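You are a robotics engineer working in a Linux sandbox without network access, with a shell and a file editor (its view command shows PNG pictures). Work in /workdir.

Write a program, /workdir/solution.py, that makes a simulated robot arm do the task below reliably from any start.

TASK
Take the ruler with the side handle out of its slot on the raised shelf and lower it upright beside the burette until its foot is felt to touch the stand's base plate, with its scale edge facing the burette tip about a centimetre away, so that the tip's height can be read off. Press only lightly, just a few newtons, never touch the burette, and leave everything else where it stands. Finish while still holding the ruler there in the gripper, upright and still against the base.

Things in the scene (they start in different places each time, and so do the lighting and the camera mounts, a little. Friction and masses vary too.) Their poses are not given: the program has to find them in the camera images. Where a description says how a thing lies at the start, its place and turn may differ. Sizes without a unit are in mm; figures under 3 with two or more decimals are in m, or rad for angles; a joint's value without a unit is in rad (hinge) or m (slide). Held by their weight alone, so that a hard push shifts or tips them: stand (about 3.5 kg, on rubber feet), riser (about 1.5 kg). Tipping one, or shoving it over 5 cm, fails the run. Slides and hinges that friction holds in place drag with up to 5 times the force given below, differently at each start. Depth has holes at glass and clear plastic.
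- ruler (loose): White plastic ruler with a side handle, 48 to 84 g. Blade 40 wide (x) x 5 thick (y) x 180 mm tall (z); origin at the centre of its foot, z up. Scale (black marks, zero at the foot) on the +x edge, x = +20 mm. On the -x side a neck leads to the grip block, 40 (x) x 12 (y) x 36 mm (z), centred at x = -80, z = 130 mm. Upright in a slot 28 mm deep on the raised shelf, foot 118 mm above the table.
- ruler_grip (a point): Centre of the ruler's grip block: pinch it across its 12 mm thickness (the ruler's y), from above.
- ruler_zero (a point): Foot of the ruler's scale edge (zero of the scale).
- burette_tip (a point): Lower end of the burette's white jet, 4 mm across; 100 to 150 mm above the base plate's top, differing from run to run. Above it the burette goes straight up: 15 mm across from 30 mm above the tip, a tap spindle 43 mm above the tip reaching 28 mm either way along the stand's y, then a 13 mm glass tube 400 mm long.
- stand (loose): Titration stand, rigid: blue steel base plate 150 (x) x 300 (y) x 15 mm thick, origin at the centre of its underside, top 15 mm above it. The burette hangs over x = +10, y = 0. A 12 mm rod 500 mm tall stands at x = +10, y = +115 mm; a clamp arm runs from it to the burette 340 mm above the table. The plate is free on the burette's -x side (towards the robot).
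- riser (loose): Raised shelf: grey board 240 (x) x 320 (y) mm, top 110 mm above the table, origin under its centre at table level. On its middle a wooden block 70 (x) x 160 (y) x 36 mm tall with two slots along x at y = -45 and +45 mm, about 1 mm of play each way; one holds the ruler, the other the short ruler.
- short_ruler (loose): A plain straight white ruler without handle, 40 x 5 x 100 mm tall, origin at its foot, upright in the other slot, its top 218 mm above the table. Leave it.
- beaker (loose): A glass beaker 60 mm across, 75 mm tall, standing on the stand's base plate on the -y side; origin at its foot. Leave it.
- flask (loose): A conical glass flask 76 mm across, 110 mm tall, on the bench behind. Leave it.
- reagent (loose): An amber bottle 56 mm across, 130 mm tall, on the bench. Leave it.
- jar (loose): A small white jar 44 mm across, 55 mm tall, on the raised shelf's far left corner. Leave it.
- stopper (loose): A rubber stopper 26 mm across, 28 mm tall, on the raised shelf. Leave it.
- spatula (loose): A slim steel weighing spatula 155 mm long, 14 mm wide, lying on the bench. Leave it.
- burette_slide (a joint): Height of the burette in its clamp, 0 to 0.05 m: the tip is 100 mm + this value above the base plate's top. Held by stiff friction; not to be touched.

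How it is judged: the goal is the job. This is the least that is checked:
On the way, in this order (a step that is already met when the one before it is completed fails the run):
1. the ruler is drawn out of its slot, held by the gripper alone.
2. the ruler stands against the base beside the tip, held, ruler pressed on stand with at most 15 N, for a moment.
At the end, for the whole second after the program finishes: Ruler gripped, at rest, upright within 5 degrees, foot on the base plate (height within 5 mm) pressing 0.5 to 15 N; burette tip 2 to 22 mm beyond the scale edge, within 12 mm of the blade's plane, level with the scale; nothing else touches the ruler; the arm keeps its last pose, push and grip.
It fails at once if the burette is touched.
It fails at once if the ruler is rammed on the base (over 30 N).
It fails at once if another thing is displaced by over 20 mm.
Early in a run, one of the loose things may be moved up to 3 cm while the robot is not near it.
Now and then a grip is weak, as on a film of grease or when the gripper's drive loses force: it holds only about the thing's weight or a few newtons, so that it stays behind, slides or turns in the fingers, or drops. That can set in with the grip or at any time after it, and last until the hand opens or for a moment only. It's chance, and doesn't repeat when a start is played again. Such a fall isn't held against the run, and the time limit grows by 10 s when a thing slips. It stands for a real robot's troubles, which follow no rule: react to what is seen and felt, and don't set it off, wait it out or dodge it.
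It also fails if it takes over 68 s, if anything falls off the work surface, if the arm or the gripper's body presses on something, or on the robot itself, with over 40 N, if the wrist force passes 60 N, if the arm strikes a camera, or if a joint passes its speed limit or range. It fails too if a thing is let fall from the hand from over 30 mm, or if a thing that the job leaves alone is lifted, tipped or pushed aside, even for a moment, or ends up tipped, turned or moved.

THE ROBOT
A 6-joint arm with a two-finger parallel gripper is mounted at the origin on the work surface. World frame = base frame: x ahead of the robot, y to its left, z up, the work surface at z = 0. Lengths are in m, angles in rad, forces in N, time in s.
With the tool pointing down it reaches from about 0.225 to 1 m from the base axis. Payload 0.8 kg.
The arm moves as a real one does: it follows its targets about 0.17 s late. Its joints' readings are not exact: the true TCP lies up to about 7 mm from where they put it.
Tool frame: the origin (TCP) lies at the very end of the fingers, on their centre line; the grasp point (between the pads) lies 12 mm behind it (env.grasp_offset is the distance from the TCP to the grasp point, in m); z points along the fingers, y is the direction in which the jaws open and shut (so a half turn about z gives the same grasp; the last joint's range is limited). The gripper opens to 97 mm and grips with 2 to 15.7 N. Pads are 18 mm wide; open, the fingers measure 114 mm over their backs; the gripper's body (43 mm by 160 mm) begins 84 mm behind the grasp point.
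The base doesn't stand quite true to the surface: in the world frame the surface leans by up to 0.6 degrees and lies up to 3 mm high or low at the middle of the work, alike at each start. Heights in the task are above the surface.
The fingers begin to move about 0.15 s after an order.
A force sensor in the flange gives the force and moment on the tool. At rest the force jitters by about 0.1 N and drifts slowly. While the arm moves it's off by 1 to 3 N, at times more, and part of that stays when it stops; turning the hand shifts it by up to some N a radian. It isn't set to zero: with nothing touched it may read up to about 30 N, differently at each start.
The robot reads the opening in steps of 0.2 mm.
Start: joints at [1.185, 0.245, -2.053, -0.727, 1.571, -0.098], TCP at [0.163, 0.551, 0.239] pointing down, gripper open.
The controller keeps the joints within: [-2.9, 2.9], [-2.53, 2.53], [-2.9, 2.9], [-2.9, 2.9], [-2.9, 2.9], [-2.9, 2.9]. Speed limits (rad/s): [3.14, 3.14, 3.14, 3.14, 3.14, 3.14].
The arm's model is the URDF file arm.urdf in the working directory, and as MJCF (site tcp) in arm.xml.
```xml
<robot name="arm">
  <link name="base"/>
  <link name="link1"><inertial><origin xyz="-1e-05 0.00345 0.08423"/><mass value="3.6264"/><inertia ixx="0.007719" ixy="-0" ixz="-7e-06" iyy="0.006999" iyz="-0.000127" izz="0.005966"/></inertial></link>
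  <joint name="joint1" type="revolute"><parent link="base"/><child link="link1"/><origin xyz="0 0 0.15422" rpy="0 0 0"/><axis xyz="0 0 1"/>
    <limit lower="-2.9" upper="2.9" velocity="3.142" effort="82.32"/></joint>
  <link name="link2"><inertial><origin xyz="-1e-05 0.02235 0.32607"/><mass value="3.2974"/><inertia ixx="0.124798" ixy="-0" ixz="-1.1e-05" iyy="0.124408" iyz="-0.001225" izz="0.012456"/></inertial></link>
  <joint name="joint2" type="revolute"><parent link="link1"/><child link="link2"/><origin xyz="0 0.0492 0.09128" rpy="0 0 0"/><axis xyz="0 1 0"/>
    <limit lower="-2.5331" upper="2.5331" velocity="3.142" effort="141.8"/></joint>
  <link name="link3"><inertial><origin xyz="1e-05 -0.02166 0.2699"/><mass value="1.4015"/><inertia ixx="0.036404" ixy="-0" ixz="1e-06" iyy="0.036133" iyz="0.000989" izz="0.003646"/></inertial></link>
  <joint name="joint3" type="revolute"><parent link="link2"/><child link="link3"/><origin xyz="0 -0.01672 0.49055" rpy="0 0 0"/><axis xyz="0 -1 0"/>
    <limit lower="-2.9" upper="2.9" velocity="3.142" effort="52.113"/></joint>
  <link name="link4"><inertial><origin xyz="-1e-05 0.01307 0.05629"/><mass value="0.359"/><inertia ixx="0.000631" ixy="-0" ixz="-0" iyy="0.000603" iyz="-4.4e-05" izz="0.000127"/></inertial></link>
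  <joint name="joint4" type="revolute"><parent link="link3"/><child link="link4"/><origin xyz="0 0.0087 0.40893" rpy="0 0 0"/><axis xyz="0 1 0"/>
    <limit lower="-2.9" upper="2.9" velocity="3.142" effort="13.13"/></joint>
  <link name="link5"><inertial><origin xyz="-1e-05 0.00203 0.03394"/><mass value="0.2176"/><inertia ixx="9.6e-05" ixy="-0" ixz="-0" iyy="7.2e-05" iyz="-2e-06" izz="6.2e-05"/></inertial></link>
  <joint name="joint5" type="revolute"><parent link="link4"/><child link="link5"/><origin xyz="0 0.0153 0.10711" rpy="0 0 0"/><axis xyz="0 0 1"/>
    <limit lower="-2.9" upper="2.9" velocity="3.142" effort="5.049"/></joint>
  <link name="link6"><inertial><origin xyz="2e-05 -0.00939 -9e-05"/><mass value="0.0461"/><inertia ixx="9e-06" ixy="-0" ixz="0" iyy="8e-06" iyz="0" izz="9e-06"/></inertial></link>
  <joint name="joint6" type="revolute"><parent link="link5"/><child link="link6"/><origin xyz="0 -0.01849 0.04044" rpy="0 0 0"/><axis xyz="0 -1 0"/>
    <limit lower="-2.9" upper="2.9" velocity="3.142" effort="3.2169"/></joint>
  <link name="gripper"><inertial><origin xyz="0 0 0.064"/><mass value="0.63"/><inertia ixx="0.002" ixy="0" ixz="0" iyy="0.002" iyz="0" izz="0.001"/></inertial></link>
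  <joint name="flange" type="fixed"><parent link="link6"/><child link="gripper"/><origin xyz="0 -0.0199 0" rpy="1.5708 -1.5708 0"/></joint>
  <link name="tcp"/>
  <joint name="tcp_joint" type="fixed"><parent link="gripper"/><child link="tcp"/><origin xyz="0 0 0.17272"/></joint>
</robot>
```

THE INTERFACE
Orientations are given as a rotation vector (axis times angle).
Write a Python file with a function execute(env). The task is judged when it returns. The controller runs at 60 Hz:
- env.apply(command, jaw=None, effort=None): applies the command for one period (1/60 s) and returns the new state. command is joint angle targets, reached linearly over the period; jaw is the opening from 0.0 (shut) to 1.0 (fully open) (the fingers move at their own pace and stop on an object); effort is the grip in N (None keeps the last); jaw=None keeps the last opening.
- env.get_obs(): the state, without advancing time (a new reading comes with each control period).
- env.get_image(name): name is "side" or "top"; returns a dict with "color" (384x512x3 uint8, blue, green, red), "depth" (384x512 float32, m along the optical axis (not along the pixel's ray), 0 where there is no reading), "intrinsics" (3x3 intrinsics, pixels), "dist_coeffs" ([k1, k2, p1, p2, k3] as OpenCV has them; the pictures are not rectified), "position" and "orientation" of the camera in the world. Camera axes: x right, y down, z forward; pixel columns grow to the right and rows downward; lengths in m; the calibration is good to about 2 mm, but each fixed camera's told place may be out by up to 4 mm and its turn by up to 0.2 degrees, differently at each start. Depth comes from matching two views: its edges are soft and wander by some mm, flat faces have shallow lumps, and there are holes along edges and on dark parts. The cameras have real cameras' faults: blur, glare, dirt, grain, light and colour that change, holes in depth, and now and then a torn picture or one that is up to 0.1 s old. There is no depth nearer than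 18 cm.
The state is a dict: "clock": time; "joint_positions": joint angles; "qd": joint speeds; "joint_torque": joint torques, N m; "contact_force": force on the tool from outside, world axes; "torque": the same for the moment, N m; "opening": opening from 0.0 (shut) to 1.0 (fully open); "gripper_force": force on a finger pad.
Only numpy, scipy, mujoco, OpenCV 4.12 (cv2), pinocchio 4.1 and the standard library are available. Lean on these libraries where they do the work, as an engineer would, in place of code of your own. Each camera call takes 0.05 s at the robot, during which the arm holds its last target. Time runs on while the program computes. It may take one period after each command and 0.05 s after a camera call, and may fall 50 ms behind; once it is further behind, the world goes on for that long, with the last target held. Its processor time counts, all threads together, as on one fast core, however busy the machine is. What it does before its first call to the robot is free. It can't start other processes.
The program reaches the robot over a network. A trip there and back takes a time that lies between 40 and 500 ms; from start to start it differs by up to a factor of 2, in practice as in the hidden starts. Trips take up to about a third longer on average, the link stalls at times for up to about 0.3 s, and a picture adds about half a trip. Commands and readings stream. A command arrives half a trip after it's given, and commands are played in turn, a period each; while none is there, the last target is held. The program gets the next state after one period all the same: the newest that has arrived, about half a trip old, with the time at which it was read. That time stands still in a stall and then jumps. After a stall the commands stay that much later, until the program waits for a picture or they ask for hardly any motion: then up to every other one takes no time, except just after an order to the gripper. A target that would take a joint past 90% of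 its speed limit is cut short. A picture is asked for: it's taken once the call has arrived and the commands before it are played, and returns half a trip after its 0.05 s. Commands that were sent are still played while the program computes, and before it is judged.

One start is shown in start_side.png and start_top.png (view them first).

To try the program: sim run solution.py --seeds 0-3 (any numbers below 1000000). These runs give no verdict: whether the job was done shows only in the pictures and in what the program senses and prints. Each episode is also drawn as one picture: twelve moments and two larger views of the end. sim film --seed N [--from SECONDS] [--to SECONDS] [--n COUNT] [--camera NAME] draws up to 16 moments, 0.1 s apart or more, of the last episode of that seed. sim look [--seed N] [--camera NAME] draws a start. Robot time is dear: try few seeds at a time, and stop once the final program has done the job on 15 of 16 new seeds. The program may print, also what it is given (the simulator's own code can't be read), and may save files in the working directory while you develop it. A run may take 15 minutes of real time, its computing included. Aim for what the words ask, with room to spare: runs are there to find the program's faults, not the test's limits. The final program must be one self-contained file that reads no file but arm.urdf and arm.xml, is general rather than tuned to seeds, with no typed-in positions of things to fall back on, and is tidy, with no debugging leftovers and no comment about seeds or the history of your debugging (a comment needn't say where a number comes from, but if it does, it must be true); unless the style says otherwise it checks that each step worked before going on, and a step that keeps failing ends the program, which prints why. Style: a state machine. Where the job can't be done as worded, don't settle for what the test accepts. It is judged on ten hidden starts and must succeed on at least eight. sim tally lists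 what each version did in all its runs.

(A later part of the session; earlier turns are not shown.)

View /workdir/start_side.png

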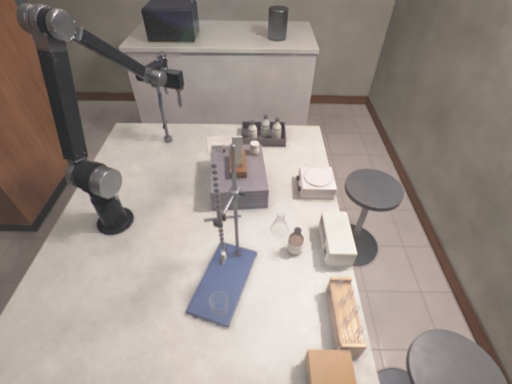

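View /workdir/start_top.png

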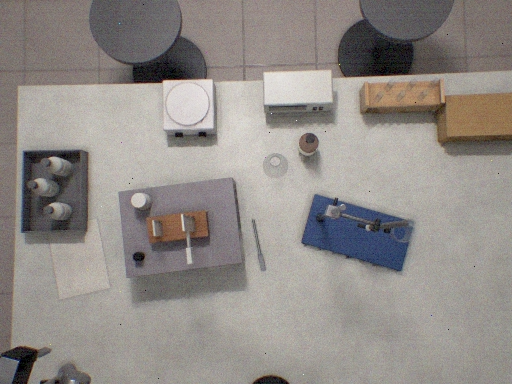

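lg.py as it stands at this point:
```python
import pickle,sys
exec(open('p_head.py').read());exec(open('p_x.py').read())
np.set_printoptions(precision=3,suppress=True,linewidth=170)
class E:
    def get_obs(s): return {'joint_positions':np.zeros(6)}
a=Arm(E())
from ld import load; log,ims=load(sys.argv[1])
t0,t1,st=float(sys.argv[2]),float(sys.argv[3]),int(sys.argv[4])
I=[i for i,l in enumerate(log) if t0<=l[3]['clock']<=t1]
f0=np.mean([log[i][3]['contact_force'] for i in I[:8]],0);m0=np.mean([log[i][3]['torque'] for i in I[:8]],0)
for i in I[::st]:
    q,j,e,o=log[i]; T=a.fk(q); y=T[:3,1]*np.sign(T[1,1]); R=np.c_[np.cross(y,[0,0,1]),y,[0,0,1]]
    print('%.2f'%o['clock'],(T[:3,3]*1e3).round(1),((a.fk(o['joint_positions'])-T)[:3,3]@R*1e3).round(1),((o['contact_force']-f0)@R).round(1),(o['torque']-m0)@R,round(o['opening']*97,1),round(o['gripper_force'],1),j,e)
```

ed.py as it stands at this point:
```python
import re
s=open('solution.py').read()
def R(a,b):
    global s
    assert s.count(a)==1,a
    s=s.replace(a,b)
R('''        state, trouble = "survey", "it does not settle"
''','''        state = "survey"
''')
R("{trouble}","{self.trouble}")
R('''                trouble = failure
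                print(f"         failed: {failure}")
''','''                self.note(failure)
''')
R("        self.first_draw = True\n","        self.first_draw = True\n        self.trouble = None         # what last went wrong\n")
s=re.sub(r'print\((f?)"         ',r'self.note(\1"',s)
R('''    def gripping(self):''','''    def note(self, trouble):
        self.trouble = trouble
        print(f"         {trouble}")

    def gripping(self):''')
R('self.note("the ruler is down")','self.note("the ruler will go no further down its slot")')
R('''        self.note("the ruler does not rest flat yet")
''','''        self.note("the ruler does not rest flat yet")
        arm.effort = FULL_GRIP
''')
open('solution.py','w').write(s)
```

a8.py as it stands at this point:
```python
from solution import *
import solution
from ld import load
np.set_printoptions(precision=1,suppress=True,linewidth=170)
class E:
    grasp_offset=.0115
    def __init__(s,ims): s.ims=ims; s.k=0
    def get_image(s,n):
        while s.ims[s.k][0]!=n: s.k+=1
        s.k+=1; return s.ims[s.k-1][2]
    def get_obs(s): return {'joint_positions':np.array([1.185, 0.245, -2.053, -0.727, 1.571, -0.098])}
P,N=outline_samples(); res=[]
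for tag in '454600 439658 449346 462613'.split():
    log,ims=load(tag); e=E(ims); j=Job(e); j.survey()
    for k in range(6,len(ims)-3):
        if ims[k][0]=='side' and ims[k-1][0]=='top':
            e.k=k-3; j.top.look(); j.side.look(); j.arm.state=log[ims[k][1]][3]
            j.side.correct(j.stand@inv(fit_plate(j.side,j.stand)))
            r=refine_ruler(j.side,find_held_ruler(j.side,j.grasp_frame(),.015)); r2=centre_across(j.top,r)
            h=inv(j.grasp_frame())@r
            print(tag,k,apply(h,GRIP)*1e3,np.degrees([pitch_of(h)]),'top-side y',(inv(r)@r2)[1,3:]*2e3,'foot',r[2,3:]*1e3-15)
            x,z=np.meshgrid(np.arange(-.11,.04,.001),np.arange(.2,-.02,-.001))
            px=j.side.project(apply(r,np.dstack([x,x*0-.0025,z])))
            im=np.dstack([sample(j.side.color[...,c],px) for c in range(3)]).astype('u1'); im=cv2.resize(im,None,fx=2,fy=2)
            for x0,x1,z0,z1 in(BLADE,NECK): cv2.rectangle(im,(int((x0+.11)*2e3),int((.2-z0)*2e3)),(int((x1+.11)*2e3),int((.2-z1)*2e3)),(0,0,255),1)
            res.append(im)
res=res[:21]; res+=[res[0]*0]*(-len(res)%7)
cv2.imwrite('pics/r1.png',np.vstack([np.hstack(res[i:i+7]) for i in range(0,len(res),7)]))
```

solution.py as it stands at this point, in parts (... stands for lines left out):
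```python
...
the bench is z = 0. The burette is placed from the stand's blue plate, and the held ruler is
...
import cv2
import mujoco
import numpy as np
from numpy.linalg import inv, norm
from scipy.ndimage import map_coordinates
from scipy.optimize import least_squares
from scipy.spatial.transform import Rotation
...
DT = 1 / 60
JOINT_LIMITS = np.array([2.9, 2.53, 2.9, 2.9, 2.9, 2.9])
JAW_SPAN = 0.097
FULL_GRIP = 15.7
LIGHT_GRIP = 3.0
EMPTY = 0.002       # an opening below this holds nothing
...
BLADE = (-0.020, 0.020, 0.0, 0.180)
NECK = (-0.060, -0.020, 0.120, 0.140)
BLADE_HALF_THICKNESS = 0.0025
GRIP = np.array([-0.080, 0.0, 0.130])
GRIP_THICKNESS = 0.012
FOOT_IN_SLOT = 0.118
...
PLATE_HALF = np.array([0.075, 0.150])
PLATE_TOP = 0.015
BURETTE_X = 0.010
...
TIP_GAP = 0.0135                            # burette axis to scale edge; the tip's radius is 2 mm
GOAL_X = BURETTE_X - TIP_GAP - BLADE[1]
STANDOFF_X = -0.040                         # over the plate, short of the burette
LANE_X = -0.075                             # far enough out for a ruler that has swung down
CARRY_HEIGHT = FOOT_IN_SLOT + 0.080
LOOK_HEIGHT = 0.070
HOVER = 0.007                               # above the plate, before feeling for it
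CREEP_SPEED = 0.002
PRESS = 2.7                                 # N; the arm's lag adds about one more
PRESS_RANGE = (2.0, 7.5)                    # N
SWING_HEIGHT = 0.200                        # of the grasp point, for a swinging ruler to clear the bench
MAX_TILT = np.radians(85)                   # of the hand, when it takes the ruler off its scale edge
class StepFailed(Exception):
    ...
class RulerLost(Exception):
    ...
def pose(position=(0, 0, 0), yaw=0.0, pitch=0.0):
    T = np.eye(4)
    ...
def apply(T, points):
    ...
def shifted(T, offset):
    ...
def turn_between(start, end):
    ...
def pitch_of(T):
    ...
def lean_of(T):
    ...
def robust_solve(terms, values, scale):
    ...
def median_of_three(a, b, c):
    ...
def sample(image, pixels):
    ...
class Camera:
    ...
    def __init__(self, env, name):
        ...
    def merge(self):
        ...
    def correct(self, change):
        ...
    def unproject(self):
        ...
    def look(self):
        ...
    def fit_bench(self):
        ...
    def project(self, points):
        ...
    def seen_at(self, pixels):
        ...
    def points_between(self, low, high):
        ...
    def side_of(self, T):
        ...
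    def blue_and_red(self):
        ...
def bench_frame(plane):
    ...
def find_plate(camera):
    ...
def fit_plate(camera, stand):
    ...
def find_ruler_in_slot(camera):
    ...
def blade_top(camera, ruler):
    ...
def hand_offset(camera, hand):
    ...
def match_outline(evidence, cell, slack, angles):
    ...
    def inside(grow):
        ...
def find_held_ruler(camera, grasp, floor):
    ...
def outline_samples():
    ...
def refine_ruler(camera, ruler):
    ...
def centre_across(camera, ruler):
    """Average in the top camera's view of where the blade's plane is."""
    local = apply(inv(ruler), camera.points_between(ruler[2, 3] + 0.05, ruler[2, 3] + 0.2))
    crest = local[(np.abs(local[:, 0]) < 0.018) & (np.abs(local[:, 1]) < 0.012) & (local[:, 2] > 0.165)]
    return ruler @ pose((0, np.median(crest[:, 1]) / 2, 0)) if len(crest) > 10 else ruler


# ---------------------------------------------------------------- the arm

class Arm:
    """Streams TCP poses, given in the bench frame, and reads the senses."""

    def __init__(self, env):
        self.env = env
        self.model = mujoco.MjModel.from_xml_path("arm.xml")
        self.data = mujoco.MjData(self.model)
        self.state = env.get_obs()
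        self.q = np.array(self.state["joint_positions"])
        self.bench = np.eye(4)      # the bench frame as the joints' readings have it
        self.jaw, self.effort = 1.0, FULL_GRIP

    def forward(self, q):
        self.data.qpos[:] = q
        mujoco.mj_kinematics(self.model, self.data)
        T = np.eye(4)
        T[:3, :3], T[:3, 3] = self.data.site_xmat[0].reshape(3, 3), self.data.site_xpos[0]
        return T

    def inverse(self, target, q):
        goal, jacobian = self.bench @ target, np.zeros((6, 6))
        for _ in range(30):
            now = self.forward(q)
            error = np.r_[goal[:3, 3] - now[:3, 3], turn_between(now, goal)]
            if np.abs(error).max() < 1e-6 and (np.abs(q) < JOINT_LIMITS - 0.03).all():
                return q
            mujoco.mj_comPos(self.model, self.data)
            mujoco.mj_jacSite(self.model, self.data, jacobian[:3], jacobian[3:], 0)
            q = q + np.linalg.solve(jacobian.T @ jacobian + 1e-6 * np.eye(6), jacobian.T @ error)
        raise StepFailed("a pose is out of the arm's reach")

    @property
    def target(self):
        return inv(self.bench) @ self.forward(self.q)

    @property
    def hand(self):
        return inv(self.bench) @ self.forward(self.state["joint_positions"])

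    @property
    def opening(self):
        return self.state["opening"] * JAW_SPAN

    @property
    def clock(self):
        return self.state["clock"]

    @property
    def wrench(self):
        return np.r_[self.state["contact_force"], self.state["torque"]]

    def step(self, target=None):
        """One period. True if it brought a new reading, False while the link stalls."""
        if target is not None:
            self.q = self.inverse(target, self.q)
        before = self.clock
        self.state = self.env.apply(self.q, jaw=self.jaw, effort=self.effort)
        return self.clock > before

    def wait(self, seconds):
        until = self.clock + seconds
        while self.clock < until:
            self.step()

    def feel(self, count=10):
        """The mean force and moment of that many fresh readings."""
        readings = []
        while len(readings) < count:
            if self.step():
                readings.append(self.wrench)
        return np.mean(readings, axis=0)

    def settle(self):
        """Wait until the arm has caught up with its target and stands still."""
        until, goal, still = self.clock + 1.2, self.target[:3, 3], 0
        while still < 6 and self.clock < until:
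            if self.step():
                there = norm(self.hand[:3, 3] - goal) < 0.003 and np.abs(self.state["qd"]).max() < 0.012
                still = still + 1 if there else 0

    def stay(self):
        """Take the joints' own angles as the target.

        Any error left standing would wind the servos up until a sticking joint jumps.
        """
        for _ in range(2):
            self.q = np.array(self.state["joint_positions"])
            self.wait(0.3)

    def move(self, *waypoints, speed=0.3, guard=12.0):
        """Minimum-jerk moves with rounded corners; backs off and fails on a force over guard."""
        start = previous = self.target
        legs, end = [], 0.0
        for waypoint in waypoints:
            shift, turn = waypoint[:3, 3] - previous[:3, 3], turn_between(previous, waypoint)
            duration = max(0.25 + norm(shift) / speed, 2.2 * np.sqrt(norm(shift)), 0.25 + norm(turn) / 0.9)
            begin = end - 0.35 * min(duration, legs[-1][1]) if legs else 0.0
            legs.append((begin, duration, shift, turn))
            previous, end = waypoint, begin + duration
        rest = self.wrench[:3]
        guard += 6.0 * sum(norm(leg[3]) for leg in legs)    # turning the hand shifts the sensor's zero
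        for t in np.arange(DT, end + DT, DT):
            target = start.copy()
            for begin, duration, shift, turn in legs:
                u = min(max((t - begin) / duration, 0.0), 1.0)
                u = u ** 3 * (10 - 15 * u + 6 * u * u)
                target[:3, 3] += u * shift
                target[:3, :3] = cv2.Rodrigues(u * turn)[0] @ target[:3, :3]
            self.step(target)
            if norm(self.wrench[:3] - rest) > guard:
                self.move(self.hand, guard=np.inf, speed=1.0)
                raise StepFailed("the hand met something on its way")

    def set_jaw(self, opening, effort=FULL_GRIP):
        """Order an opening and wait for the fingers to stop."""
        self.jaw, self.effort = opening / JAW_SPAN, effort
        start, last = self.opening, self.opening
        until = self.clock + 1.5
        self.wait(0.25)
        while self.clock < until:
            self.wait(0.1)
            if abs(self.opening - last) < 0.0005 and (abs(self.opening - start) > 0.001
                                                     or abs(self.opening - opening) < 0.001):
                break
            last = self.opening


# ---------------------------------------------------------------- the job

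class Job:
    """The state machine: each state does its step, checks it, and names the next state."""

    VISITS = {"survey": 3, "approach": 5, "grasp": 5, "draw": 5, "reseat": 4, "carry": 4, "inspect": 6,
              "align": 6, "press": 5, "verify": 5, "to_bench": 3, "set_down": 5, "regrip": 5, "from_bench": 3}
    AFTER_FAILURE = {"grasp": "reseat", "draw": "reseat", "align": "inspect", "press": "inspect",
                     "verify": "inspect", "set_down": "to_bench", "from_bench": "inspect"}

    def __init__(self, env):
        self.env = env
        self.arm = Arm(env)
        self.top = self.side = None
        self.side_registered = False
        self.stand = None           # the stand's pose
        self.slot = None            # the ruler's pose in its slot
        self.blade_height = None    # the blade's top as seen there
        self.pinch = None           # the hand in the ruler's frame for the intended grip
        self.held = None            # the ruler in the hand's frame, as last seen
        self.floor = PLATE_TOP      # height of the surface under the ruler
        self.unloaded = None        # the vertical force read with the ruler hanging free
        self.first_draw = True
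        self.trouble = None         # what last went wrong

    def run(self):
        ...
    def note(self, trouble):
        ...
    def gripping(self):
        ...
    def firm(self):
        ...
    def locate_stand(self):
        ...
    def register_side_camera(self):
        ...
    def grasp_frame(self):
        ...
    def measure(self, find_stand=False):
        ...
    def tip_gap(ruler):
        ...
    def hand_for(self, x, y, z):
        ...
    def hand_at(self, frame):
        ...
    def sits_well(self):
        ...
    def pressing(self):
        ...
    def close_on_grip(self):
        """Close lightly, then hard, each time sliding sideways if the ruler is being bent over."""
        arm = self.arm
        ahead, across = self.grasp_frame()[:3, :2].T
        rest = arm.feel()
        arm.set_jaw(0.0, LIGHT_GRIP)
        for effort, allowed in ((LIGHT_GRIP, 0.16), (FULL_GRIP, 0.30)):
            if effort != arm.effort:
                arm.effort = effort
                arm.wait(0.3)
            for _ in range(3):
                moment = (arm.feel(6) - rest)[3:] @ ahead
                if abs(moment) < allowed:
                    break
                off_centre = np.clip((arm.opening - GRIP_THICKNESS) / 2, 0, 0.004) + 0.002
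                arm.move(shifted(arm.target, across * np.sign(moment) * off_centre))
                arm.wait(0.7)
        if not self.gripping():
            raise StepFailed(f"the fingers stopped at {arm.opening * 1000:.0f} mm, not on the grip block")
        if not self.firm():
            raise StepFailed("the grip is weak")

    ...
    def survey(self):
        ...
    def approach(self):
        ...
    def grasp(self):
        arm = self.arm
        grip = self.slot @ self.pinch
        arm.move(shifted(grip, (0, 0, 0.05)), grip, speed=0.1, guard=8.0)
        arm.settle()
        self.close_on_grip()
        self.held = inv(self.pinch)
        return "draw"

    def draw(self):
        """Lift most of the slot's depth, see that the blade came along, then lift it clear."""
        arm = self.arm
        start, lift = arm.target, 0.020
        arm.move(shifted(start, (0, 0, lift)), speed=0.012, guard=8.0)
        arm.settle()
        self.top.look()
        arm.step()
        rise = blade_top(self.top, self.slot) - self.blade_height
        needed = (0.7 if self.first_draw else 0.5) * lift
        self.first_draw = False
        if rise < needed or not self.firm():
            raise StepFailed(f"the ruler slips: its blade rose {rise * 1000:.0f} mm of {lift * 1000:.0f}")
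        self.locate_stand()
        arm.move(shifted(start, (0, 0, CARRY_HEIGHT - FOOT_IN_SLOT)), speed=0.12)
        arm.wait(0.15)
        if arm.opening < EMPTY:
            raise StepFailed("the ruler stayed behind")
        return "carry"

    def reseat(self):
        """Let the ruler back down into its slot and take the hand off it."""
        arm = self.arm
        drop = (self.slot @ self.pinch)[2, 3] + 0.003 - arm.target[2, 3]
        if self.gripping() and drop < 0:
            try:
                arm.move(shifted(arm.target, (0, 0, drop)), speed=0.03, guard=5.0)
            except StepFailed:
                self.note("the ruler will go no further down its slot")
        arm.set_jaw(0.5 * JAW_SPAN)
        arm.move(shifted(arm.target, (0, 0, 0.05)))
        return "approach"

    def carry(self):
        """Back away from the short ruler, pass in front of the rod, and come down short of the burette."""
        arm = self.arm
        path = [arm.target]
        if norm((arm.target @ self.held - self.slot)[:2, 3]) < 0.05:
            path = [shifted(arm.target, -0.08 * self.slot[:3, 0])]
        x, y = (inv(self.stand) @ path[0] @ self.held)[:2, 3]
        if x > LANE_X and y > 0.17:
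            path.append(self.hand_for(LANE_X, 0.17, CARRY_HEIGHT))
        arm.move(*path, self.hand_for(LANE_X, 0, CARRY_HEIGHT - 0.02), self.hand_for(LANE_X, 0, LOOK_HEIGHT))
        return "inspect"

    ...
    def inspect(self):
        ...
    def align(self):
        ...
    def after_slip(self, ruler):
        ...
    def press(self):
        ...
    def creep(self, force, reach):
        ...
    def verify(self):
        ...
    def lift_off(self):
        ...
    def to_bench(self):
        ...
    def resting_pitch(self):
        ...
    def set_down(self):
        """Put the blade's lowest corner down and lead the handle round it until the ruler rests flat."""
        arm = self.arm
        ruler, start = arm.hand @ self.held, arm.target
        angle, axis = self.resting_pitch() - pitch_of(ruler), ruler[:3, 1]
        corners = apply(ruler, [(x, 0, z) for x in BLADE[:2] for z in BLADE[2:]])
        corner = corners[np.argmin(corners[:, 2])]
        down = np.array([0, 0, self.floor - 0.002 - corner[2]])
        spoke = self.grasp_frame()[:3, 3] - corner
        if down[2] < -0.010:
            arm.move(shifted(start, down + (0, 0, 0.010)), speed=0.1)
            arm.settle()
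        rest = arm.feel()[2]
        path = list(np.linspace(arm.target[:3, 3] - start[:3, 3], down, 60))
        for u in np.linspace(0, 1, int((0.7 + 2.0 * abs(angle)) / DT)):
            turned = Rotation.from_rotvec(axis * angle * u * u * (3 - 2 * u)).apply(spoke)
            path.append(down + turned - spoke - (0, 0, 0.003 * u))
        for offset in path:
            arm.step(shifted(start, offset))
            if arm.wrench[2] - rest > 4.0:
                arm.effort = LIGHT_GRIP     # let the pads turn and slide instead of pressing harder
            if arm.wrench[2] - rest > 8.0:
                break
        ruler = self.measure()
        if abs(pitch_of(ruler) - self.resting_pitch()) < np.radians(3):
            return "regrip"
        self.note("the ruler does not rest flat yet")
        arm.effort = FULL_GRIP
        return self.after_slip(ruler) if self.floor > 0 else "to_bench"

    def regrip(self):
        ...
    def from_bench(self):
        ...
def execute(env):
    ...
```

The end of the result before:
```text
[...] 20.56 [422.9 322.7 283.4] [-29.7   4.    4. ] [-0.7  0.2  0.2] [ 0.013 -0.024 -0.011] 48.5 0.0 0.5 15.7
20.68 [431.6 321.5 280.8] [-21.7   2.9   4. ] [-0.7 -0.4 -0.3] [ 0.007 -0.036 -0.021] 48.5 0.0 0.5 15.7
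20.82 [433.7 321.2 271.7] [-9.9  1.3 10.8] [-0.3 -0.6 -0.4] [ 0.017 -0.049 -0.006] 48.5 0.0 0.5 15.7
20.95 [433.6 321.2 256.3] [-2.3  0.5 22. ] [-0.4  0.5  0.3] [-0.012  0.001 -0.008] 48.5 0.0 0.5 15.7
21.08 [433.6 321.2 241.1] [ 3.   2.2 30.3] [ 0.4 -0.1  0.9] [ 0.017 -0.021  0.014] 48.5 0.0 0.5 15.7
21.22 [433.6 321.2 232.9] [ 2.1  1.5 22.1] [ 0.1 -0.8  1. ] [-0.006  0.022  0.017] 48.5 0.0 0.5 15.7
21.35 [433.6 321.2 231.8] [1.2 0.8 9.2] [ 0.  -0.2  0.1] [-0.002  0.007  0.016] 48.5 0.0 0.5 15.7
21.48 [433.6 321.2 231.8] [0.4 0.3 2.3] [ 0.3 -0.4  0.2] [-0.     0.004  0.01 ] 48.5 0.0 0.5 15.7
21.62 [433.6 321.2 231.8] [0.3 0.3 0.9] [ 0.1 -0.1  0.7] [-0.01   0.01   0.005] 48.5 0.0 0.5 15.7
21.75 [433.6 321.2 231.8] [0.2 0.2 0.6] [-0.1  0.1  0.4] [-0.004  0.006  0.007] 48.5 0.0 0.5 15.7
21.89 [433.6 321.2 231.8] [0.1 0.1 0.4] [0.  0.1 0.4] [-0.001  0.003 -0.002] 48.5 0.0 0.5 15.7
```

```bash
cd /workdir; python3 lg.py 442751 22 41 10 | awk '$(NF-2)>0'; cat > a9.py <<'E'
import sys
exec(open('a8.py').read().split("P,N=")[0])
log,ims=load(sys.argv[1]); e=E(ims); j=Job(e); j.survey(); print(j.slot[:3,3]*1e3,np.degrees([np.arctan2(j.slot[1,0],j.slot[0,0])]))
r=[]
for k in range(6,len(ims)-3,3):
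    o=log[min(ims[k][1],len(log)-1)][3]
    if ims[k][0]=='top' and o['opening']>.3:
        e.k=k; j.top.look(); j.arm.state=o; s=find_ruler_in_slot(j.top); h=j.arm.hand
        print(round(o['clock'],1),s[:3,3]*1e3,np.degrees([np.arctan2(s[1,0],s[0,0])]),hand_offset(j.top,h)*1e3)
        local = apply(inv(h), j.top.points_between(h[2, 3] + 0.10, h[2, 3] + 0.18))
        body = local[(np.abs(local[:, 0]) < 0.04) & (np.abs(local[:, 1]) < 0.10)]; print('   ',np.percentile(body[:,1],[1,99])*1e3)
        u,v=j.top.project(apply(s,[-.08,0,.15])).astype(int); w=60
        r.append(np.vstack([cv2.resize(x[v-w:v+w,max(u-w-20,0):max(u-w-20,0)+2*w],None,fx=3,fy=3,interpolation=cv2.INTER_NEAREST) for x in(j.top.color.astype('u1'),cv2.applyColorMap((j.top.points[...,2]/.55*255).clip(0,255).astype('u1')*(j.top.depth>0),cv2.COLORMAP_TURBO))]))
cv2.imwrite('pics/r1.png',np.hstack(r))
E
python3 a9.py 442751
```

View /workdir/pics/r1.png

```text
22.51 [433.6 321.2 231.8] [-0.1  0.6  0.1] [-0.3  1.1  0.4] [0.326 0.105 0.044] 14.6 3.0 0.0 3.0
22.68 [433.6 321.2 231.8] [0.  0.4 0.1] [ 0.1  1.4 -0.1] [0.353 0.036 0.04 ] 14.7 1.9 0.0 3.0
22.83 [433.6 322.5 231.8] [ 0.1 -1.   0.1] [-0.   1.4 -0.1] [0.376 0.033 0.033] 14.7 1.8 0.0 3.0
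23.01 [433.6 324.5 231.8] [ 0.1 -3.1 -0. ] [0.1 1.7 0.2] [0.4   0.013 0.028] 14.7 1.8 0.0 3.0
23.17 [433.6 324.5 231.8] [ 0.1 -3.2 -1.5] [0.3 1.7 0.1] [ 0.41  -0.002  0.03 ] 14.9 1.8 0.0 3.0
23.34 [433.6 324.5 231.8] [-0.6 -2.8 -2. ] [0.6 1.1 0.1] [ 0.271 -0.021  0.027] 14.7 1.8 0.0 3.0
23.50 [433.6 324.5 231.8] [-0.8 -1.8 -1.5] [ 0.6  0.4 -0.5] [ 0.203 -0.006  0.049] 14.4 1.8 0.0 3.0
23.67 [433.6 324.5 231.8] [-0.3 -0.7 -0.6] [-0.   0.3 -0.5] [ 0.201 -0.004  0.045] 14.0 1.8 0.0 3.0
23.83 [433.6 324.7 231.8] [-0.1 -0.5 -0.3] [-0.3  0.3 -0.8] [ 0.193 -0.001  0.046] 13.8 1.8 0.0 3.0
24.00 [433.6 327.3 231.8] [-0.  -2.9 -0.1] [ 0.   0.  -0.7] [ 0.189 -0.008  0.048] 13.7 1.8 0.0 3.0
24.18 [433.6 327.4 231.8] [ 0.1 -1.2  0. ] [-0.   0.  -0.4] [0.142 0.006 0.056] 13.2 1.8 0.0 3.0
24.33 [433.6 327.4 231.8] [ 0.1 -0.3 -0.1] [ 0.  -0.  -0.3] [ 0.145 -0.018  0.047] 13.0 1.8 0.0 3.0
24.51 [433.6 327.4 231.8] [ 0.1 -0.2 -0. ] [ 0.1 -0.1 -0.6] [ 0.151 -0.034  0.051] 12.9 1.8 0.0 3.0
24.68 [433.6 327.4 231.8] [ 0.  -0.1 -0. ] [ 0.2 -0.2 -0.7] [ 0.151 -0.038  0.048] 12.9 1.8 0.0 3.0
24.84 [433.6 327.4 231.8] [ 0.  -0.1 -0. ] [ 0.  -0.1 -0.8] [ 0.159 -0.041  0.053] 12.9 1.8 0.0 3.0
25.01 [433.6 327.4 231.8] [ 0.  -0.1 -0. ] [ 0.1 -0.1 -0.5] [ 0.155 -0.039  0.053] 12.9 1.8 0.0 15.7
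25.18 [433.6 327.4 231.8] [ 0. -0. -0.] [ 0.3 -0.1 -0.6] [ 0.145 -0.038  0.05 ] 12.9 1.8 0.0 15.7
25.34 [433.6 327.4 231.8] [ 0. -0. -0.] [ 0.2  0.2 -0.9] [ 0.148 -0.039  0.05 ] 12.9 1.8 0.5 15.7
25.50 [433.6 327.4 231.8] [ 0.  -0.1 -0. ] [ 0.  -0.2 -0.6] [ 0.049 -0.028  0.027] 13.0 0.3 0.5 15.7
30.77 [432.6 335.7 231.8] [-0.  -0.1 -0. ] [-0.1 -0.8  0.4] [-0.15   0.031 -0.014] 12.4 3.0 0.0 3.0
30.95 [432.6 335.7 231.8] [-0.  -0.1 -0. ] [ 0.2 -0.9  0.1] [-0.128 -0.008 -0.011] 12.4 2.3 0.0 15.7
31.12 [432.6 335.7 231.8] [-0.  -0.1 -0. ] [ 0.1 -0.9  0.2] [-0.127 -0.004 -0.011] 12.4 2.3 0.0 15.7
31.28 [432.6 335.7 231.8] [-0.  -0.1 -0. ] [ 0.1 -0.8  0.1] [-0.13  -0.006 -0.016] 12.4 2.3 0.0 15.7
31.44 [432.6 335.7 231.8] [-0.  -0.1 -0. ] [ 0.2 -0.7  0.1] [-0.127  0.001 -0.007] 12.4 2.3 0.5 15.7
36.73 [434.1 331.8 231.8] [0. 0. 0.] [ 0.1 -0.  -0.1] [ 0.024 -0.01   0.024] 12.0 3.0 0.0 3.0
36.88 [434.1 331.8 231.8] [0. 0. 0.] [ 0.2 -0.2 -0.2] [ 0.019 -0.007  0.016] 12.0 3.0 0.0 3.0
37.05 [434.1 331.8 231.8] [0. 0. 0.] [ 0.2 -0.2 -0.2] [ 0.012 -0.011  0.018] 12.0 15.7 0.0 15.7
37.23 [434.1 331.8 231.8] [0. 0. 0.] [ 0.3 -0.1 -0.2] [ 0.014 -0.006  0.012] 12.0 15.7 0.0 15.7
37.38 [434.1 331.8 231.8] [0. 0. 0.] [-0.  -0.1 -0.1] [ 0.018 -0.014  0.014] 12.0 15.7 0.0 15.7
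37.56 [434.1 331.8 232.1] [ 0.   0.  -0.3] [ 0.1 -0.2 -0.2] [ 0.009 -0.012  0.016] 12.0 15.7 0.0 15.7
37.73 [434.1 331.8 233.1] [ 0.   0.  -1.3] [ 0.2 -0.2 -0.1] [ 0.01  -0.015  0.015] 12.0 15.7 0.0 15.7
37.88 [434.1 331.8 235. ] [ 0.   0.  -3.1] [ 0.1 -0.1 -0.2] [ 0.013 -0.013  0.016] 12.0 15.7 0.0 15.7
38.05 [434.1 331.8 237.6] [-0.6 -0.3 -6.1] [0.2 0.5 3.7] [ 0.204 -0.148  0.067] 12.0 15.7 0.0 15.7
38.23 [434.1 331.8 240.7] [-2.4 -1.1 -9.1] [ 0.6  1.2 -1.1] [ 0.329 -0.071  0.075] 12.0 15.7 0.0 15.7
38.39 [434.1 331.8 243.9] [-1.8 -0.8 -7.7] [-0.3  0.1 -1.1] [ 0.084 -0.001  0.008] 12.0 15.7 0.0 15.7
38.55 [434.1 331.8 246.9] [-0.9 -0.3 -5.7] [-0.5 -0.4 -1.6] [ 0.023  0.121 -0.012] 12.0 15.7 0.0 15.7
38.72 [434.1 331.8 249.3] [-0.8 -0.2 -4.5] [-0.9 -0.5 -1.9] [0.045 0.293 0.008] 12.0 15.7 0.0 15.7
38.88 [434.1 331.8 250.9] [-0.6 -0.1 -3.2] [-1.  -0.4 -1.8] [0.034 0.406 0.015] 12.0 15.7 0.0 15.7
39.06 [434.1 331.8 251.7] [-0.3  0.  -1.7] [-1.2 -0.4 -2. ] [0.059 0.444 0.034] 12.0 15.7 0.0 15.7
39.22 [434.1 331.8 251.8] [-0.2  0.  -0.6] [-1.1 -0.1 -2. ] [0.041 0.465 0.017] 12.0 15.7 0.0 15.7
39.83 [434.1 331.8 251.8] [-0.  0. -0.] [-1.1 -0.1 -2. ] [0.038 0.435 0.004] 12.0 15.7 0.0 15.7
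40.01 [434.1 331.8 257.7] [-0.1 -0.1 -5.9] [-1. -0. -2.] [0.092 0.363 0.031] 12.0 15.7 0.0 15.7
40.17 [434.2 331.8 278.1] [ -0.2  -0.1 -22.6] [-1.3 -0.1 -2.1] [0.032 0.312 0.006] 12.0 15.7 0.0 15.7
40.33 [434.2 331.9 301.2] [  0.5   0.  -30.8] [ 0.1  0.2 -1.3] [0.044 0.009 0.027] 12.0 15.7 0.0 15.7
40.50 [434.3 331.9 311.5] [  1.    0.3 -18.6] [-0.2 -0.3 -1.4] [ 0.039 -0.011  0.008] 12.0 15.7 0.0 15.7
40.67 [434.3 331.9 311.8] [ 1.   0.3 -3.5] [ 0.1 -0.4 -0.3] [0.027 0.005 0.018] 12.0 15.7 0.0 15.7
40.84 [431.7 331.8 311.8] [ 2.8 -0.2 -0.6] [ 0.3 -0.2 -1.5] [ 0.029 -0.012  0.016] 12.0 15.7 0.0 15.7
[515.7 326.4 118. ] [0.7]
3.6 [515.6 324.4 118. ] [-0.5] [ 2.3 -5.1  0. ]
    [-74.9  85.2]
10.7 [515.2 324.3 118. ] [-0.2] [ 2.9 -5.6  0. ]
    [-74.3  85.5]
19.9 [515.6 315.4 118. ] [-0.3] [ 3. -5.  0.]
    [-74.7  84.7]
28.1 [515.1 331.7 118. ] [1.3] [ 3.7 -5.4 -0. ]
    [-74.8  85.6]
34.1 [516.3 328.3 118. ] [1.1] [ 3.3 -4.8  0. ]
    [-75.   84.7]
```

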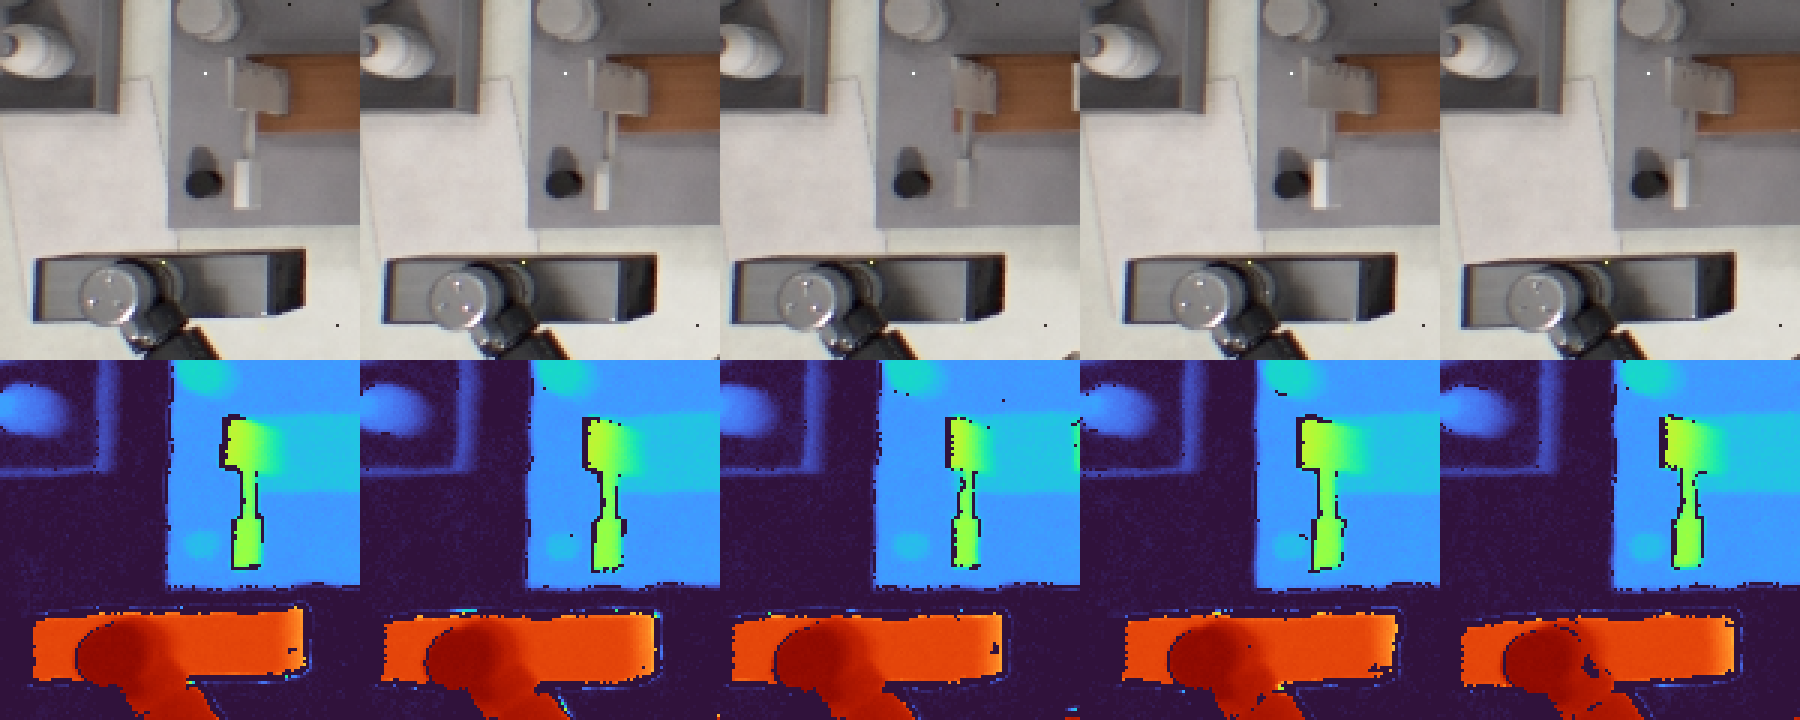

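```bash
cd /workdir; cat > a10.py <<'E'
exec(open('a8.py').read().split("P,N=")[0])
for tag in '454600 439658 475313 446710 459233 472955 470053 444955 451000 477741 442751'.split():
    log,ims=load(tag); e=E(ims); j=Job(e); j.survey(); s0=j.slot
    def board(cam,s):
        m=(abs(cam.points[...,2]-.11)<.006).astype('u1'); m=cv2.morphologyEx(cv2.morphologyEx(m,cv2.MORPH_CLOSE,np.ones((3,3))),cv2.MORPH_OPEN,np.ones((3,3)))*(abs(cam.points[...,2]-.11)<.006)
        L=apply(inv(s),cam.points[m>0]); L=L[(abs(L[:,0])<.14)&(abs(L[:,1])<.225)]
        n,lab,st,_=cv2.connectedComponentsWithStats(m.astype('u1')); L=apply(inv(s),cam.points[lab==1+np.argmax(st[1:,4])])
        c,sz,a=cv2.minAreaRect((L[:,:2]*1e3).astype('f4')); a=np.radians((a+45)%90-45)
        y=c[1]-45*np.sign(c[1]); return np.array([c[0],y,y-80*a,np.degrees(a)]),np.sort(sz)
    b0=board(j.top,s0)
    e.k=6; j.top.look(); s=find_ruler_in_slot(j.top)
    i0=[i for i,l in enumerate(log) if l[1]==0][0]; i1=[i for i,l in enumerate(log) if l[1]==0 and l[2]>10][0]
    m=lambda a,b:np.mean([l[3]['torque'] for l in log[a:b]],0)@s[:3,0]
    print(tag,'moved',(inv(s0)@s)[:2,3]*1e3,'board0',*b0,'board',*board(j.top,s),'M light %.2f full %.2f'%(m(i0+38,i0+42)-m(i0-8,i0),m(i1+14,i1+20)-m(i0-8,i0)),log[i1+18][3]['gripper_force'].__round__())
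E
python3 a10.py
```

```text
454600 moved [0.7 0.5] board0 [ 0.   1.2  1.7 -0.4] [234.1 317.4] board [-0.2  1.   1.4 -0.3] [234.6 317.2] M light 0.04 full 0.07 16
439658 moved [0.8 0.6] board0 [-2.2  2.   1.   0.7] [234.9 317.2] board [-3.2  0.5  0.2  0.2] [234.5 317.3] M light 0.01 full -0.01 16
475313 moved [-0.3 -0.6] board0 [-2.   0.2  0.1  0. ] [237.7 316.4] board [-1.2  0.9  0.7  0.1] [235.7 317.8] M light 0.01 full 0.01 16
446710 moved [-0.4  0.8] board0 [-1.7  1.8  0.4  1. ] [236.1 318.7] board [-1.4  1.9  0.9  0.7] [234.9 318. ] M light -0.05 full -0.11 16
459233 moved [-0.4  0.5] board0 [0.1 2.2 1.5 0.5] [237.9 317.3] board [  1.1 -40.1 -40.1  -0. ] [233.9 235.2] M light -0.01 full -0.01 16
472955 moved [1.5 0.5] board0 [ 0.5  0.6 -0.7  0.9] [238.5 317.9] board [-1.1  0.4  0.8 -0.3] [236.3 317. ] M light -0.01 full 0.03 4
470053 moved [-0.9  0.5] board0 [-0.3  3.6  2.4  0.9] [235.  315.8] board [0.1 2.  0.7 0.9] [235.5 317.5] M light 0.07 full 0.22 16
444955 moved [-1.5  0.8] board0 [-1.5  1.6  0.9  0.5] [235.2 316.7] board [-0.   1.1  0.8  0.2] [235. 316.] M light 0.02 full 0.01 16
451000 moved [-0.1  0.7] board0 [-0.   1.  -0.3  0.9] [235.  316.9] board [-0.4  0.4  1.3 -0.7] [237.1 319.3] M light 0.08 full 0.24 16
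477741 moved [-1.  -0.4] board0 [-1.2  2.8  4.1 -0.9] [239.6 318.1] board [-1.6  1.9  1.   0.7] [239.9 317.6] M light 0.03 full -0.00 16
442751 moved [-0.1 -2.1] board0 [0.6 1.  0.3 0.5] [237.8 318.5] board [2.  3.5 1.7 1.3] [237.6 317.7] M light 0.13 full 0.16 4
```

```bash
cd /workdir; cat > ed.py <<'E'
s=open('solution.py').read()
def R(a,b):
    global s
    assert s.count(a)==1,a
    s=s.replace(a,b)
R('''    def move(self, *waypoints, speed=0.3, guard=12.0):
        """Minimum-jerk moves with rounded corners; backs off and fails on a force over guard."""''','''    def move(self, *waypoints, speed=0.3, guard=12.0, rest=None):
        """Minimum-jerk moves with rounded corners.

        Backs off and fails if the force strays more than guard from rest (by default, the present force).
        """''')
R("        rest = self.wrench[:3]\n","        rest = self.wrench[:3] if rest is None else rest\n")
R('''"approach": 5, "grasp": 5, "draw": 5, "reseat": 4,''','''"approach": 4, "grasp": 8, "draw": 6, "reseat": 8,''')
R("        self.first_draw = True\n","        self.open_handed = None     # the force read just before the fingers closed\n        self.on_block = False       # whether the fingers found the grip block when they last closed\n        self.first_draw = True\n")
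R('''        rest = arm.feel()
        arm.set_jaw(0.0, LIGHT_GRIP)''','''        rest = arm.feel()
        self.open_handed = rest[:3]
        arm.set_jaw(0.0, LIGHT_GRIP)''')
R("(FULL_GRIP, 0.30)","(FULL_GRIP, 0.50)")
R('''        if not self.gripping():
            raise StepFailed(f"the fingers''','''        self.on_block = self.gripping()
        if not self.on_block:
            raise StepFailed(f"the fingers''')
R('''        arm.move(shifted(grip, (0, 0, 0.05)), grip, speed=0.1, guard=8.0)
        arm.settle()
        self.close_on_grip()
        self.held = inv(self.pinch)
''','''        self.on_block = False
        above = [shifted(grip, (0, 0, 0.05))] if norm((grip - arm.target)[:2, 3]) > 0.01 else []
        arm.move(*above, grip, speed=0.1, guard=8.0)
        arm.settle()
        self.held = inv(self.pinch)
        try:
            self.close_on_grip()
        finally:
            self.slot = arm.target @ self.held      # keep what the fingers have felt of the slot's line
''')
R("speed=0.012, guard=8.0)","speed=0.012, guard=9.0, rest=self.open_handed)")
a=s.index("    def reseat(self):"); b=s.index("    def carry(self):")
s=s[:a]+'''    def reseat(self):
        """Let the ruler back down into its slot and open the hand.

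        A ruler let go of may lean across its slot, so the same spot is tried again if it was right.
        """
        arm = self.arm
        drop = (self.slot @ self.pinch)[2, 3] + 0.002 - arm.target[2, 3]
        if self.gripping() and drop < 0:
            try:
                arm.move(shifted(arm.target, (0, 0, drop)), speed=0.02, guard=5.0, rest=self.open_handed)
            except StepFailed:
                self.note("the ruler will go no further down its slot")
            arm.wait(0.2)
        arm.set_jaw(0.4 * JAW_SPAN)
        if self.on_block:
            return "grasp"
        arm.move(shifted(arm.target, (0, 0, 0.05)))
        return "approach"

'''+s[b:]
open('solution.py','w').write(s)
E
python3 ed.py; awk 'length>120' solution.py; sim run solution.py --seeds 107-107 | grep -v drawn; (cat solution.py rec.py f1.py; echo T_FAULT=7.0) > x.py && sim run x.py --seeds 3-3;  (cat solution.py rec.py f1.py; echo T_FAULT=11.5) > x.py && sim run x.py --seeds 5-5
```

```text
seed 107: ran (26.08 s, 0.53 s of it while the program computed)
  peaks (forces smoothed over 0.04 s; joint_speed as a share of its limit): {'wrist_N': 5.32, 'joint_speed': 0.45}
  printed:
      0.0 s  survey
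      0.0 s  approach
      2.9 s  grasp
      6.8 s  draw
     10.2 s  carry
     13.5 s  inspect
     16.3 s  align
     19.5 s  press
     23.4 s  verify
    Done: pressing with 3.3 N, leaning 1.2 deg, the tip's axis 14.2 mm from the scale and 0.7 mm aside; the ruler is turned -0.4 deg in the fingers.
1 run
seed 3: ran (43.25 s, 0.92 s of it while the program computed)
  peaks (forces smoothed over 0.04 s; joint_speed as a share of its limit): {'wrist_N': 4.59, 'joint_speed': 0.62}
  printed:
      0.0 s  survey
      0.0 s  approach
      2.7 s  grasp
      6.3 s  draw
      9.7 s  carry
     12.4 s  inspect
             the ruler has swung or slid in the fingers
     14.0 s  to_bench
     18.3 s  set_down
     23.1 s  regrip
     26.9 s  from_bench
     30.6 s  inspect
     33.2 s  align
     36.1 s  press
     40.7 s  verify
    Done: pressing with 4.0 N, leaning 0.3 deg, the tip's axis 13.2 mm from the scale and 0.4 mm aside; the ruler is turned 4.8 deg in the fingers.
    tag 462613
seed 3 drawn, picture: /workdir/pics/film_40_3.png
1 run
seed 5: ran (40.42 s, 0.99 s of it while the program computed)
  peaks (forces smoothed over 0.04 s; joint_speed as a share of its limit): {'wrist_N': 5.46, 'joint_speed': 0.55}
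  printed:
      0.0 s  survey
      0.0 s  approach
      3.1 s  grasp
      6.7 s  draw
     10.1 s  carry
     12.2 s  inspect
             the ruler has swung or slid in the fingers
     13.6 s  to_bench
     18.1 s  set_down
     22.7 s  regrip
     26.3 s  from_bench
     30.4 s  inspect
     33.0 s  align
     35.9 s  press
     37.9 s  verify
    Done: pressing with 3.8 N, leaning 0.5 deg, the tip's axis 14.1 mm from the scale and 1.1 mm aside; the ruler is turned 4.7 deg in the fingers.
    tag 448538
seed 5 drawn, picture: /workdir/pics/film_41_5.png
1 run
```

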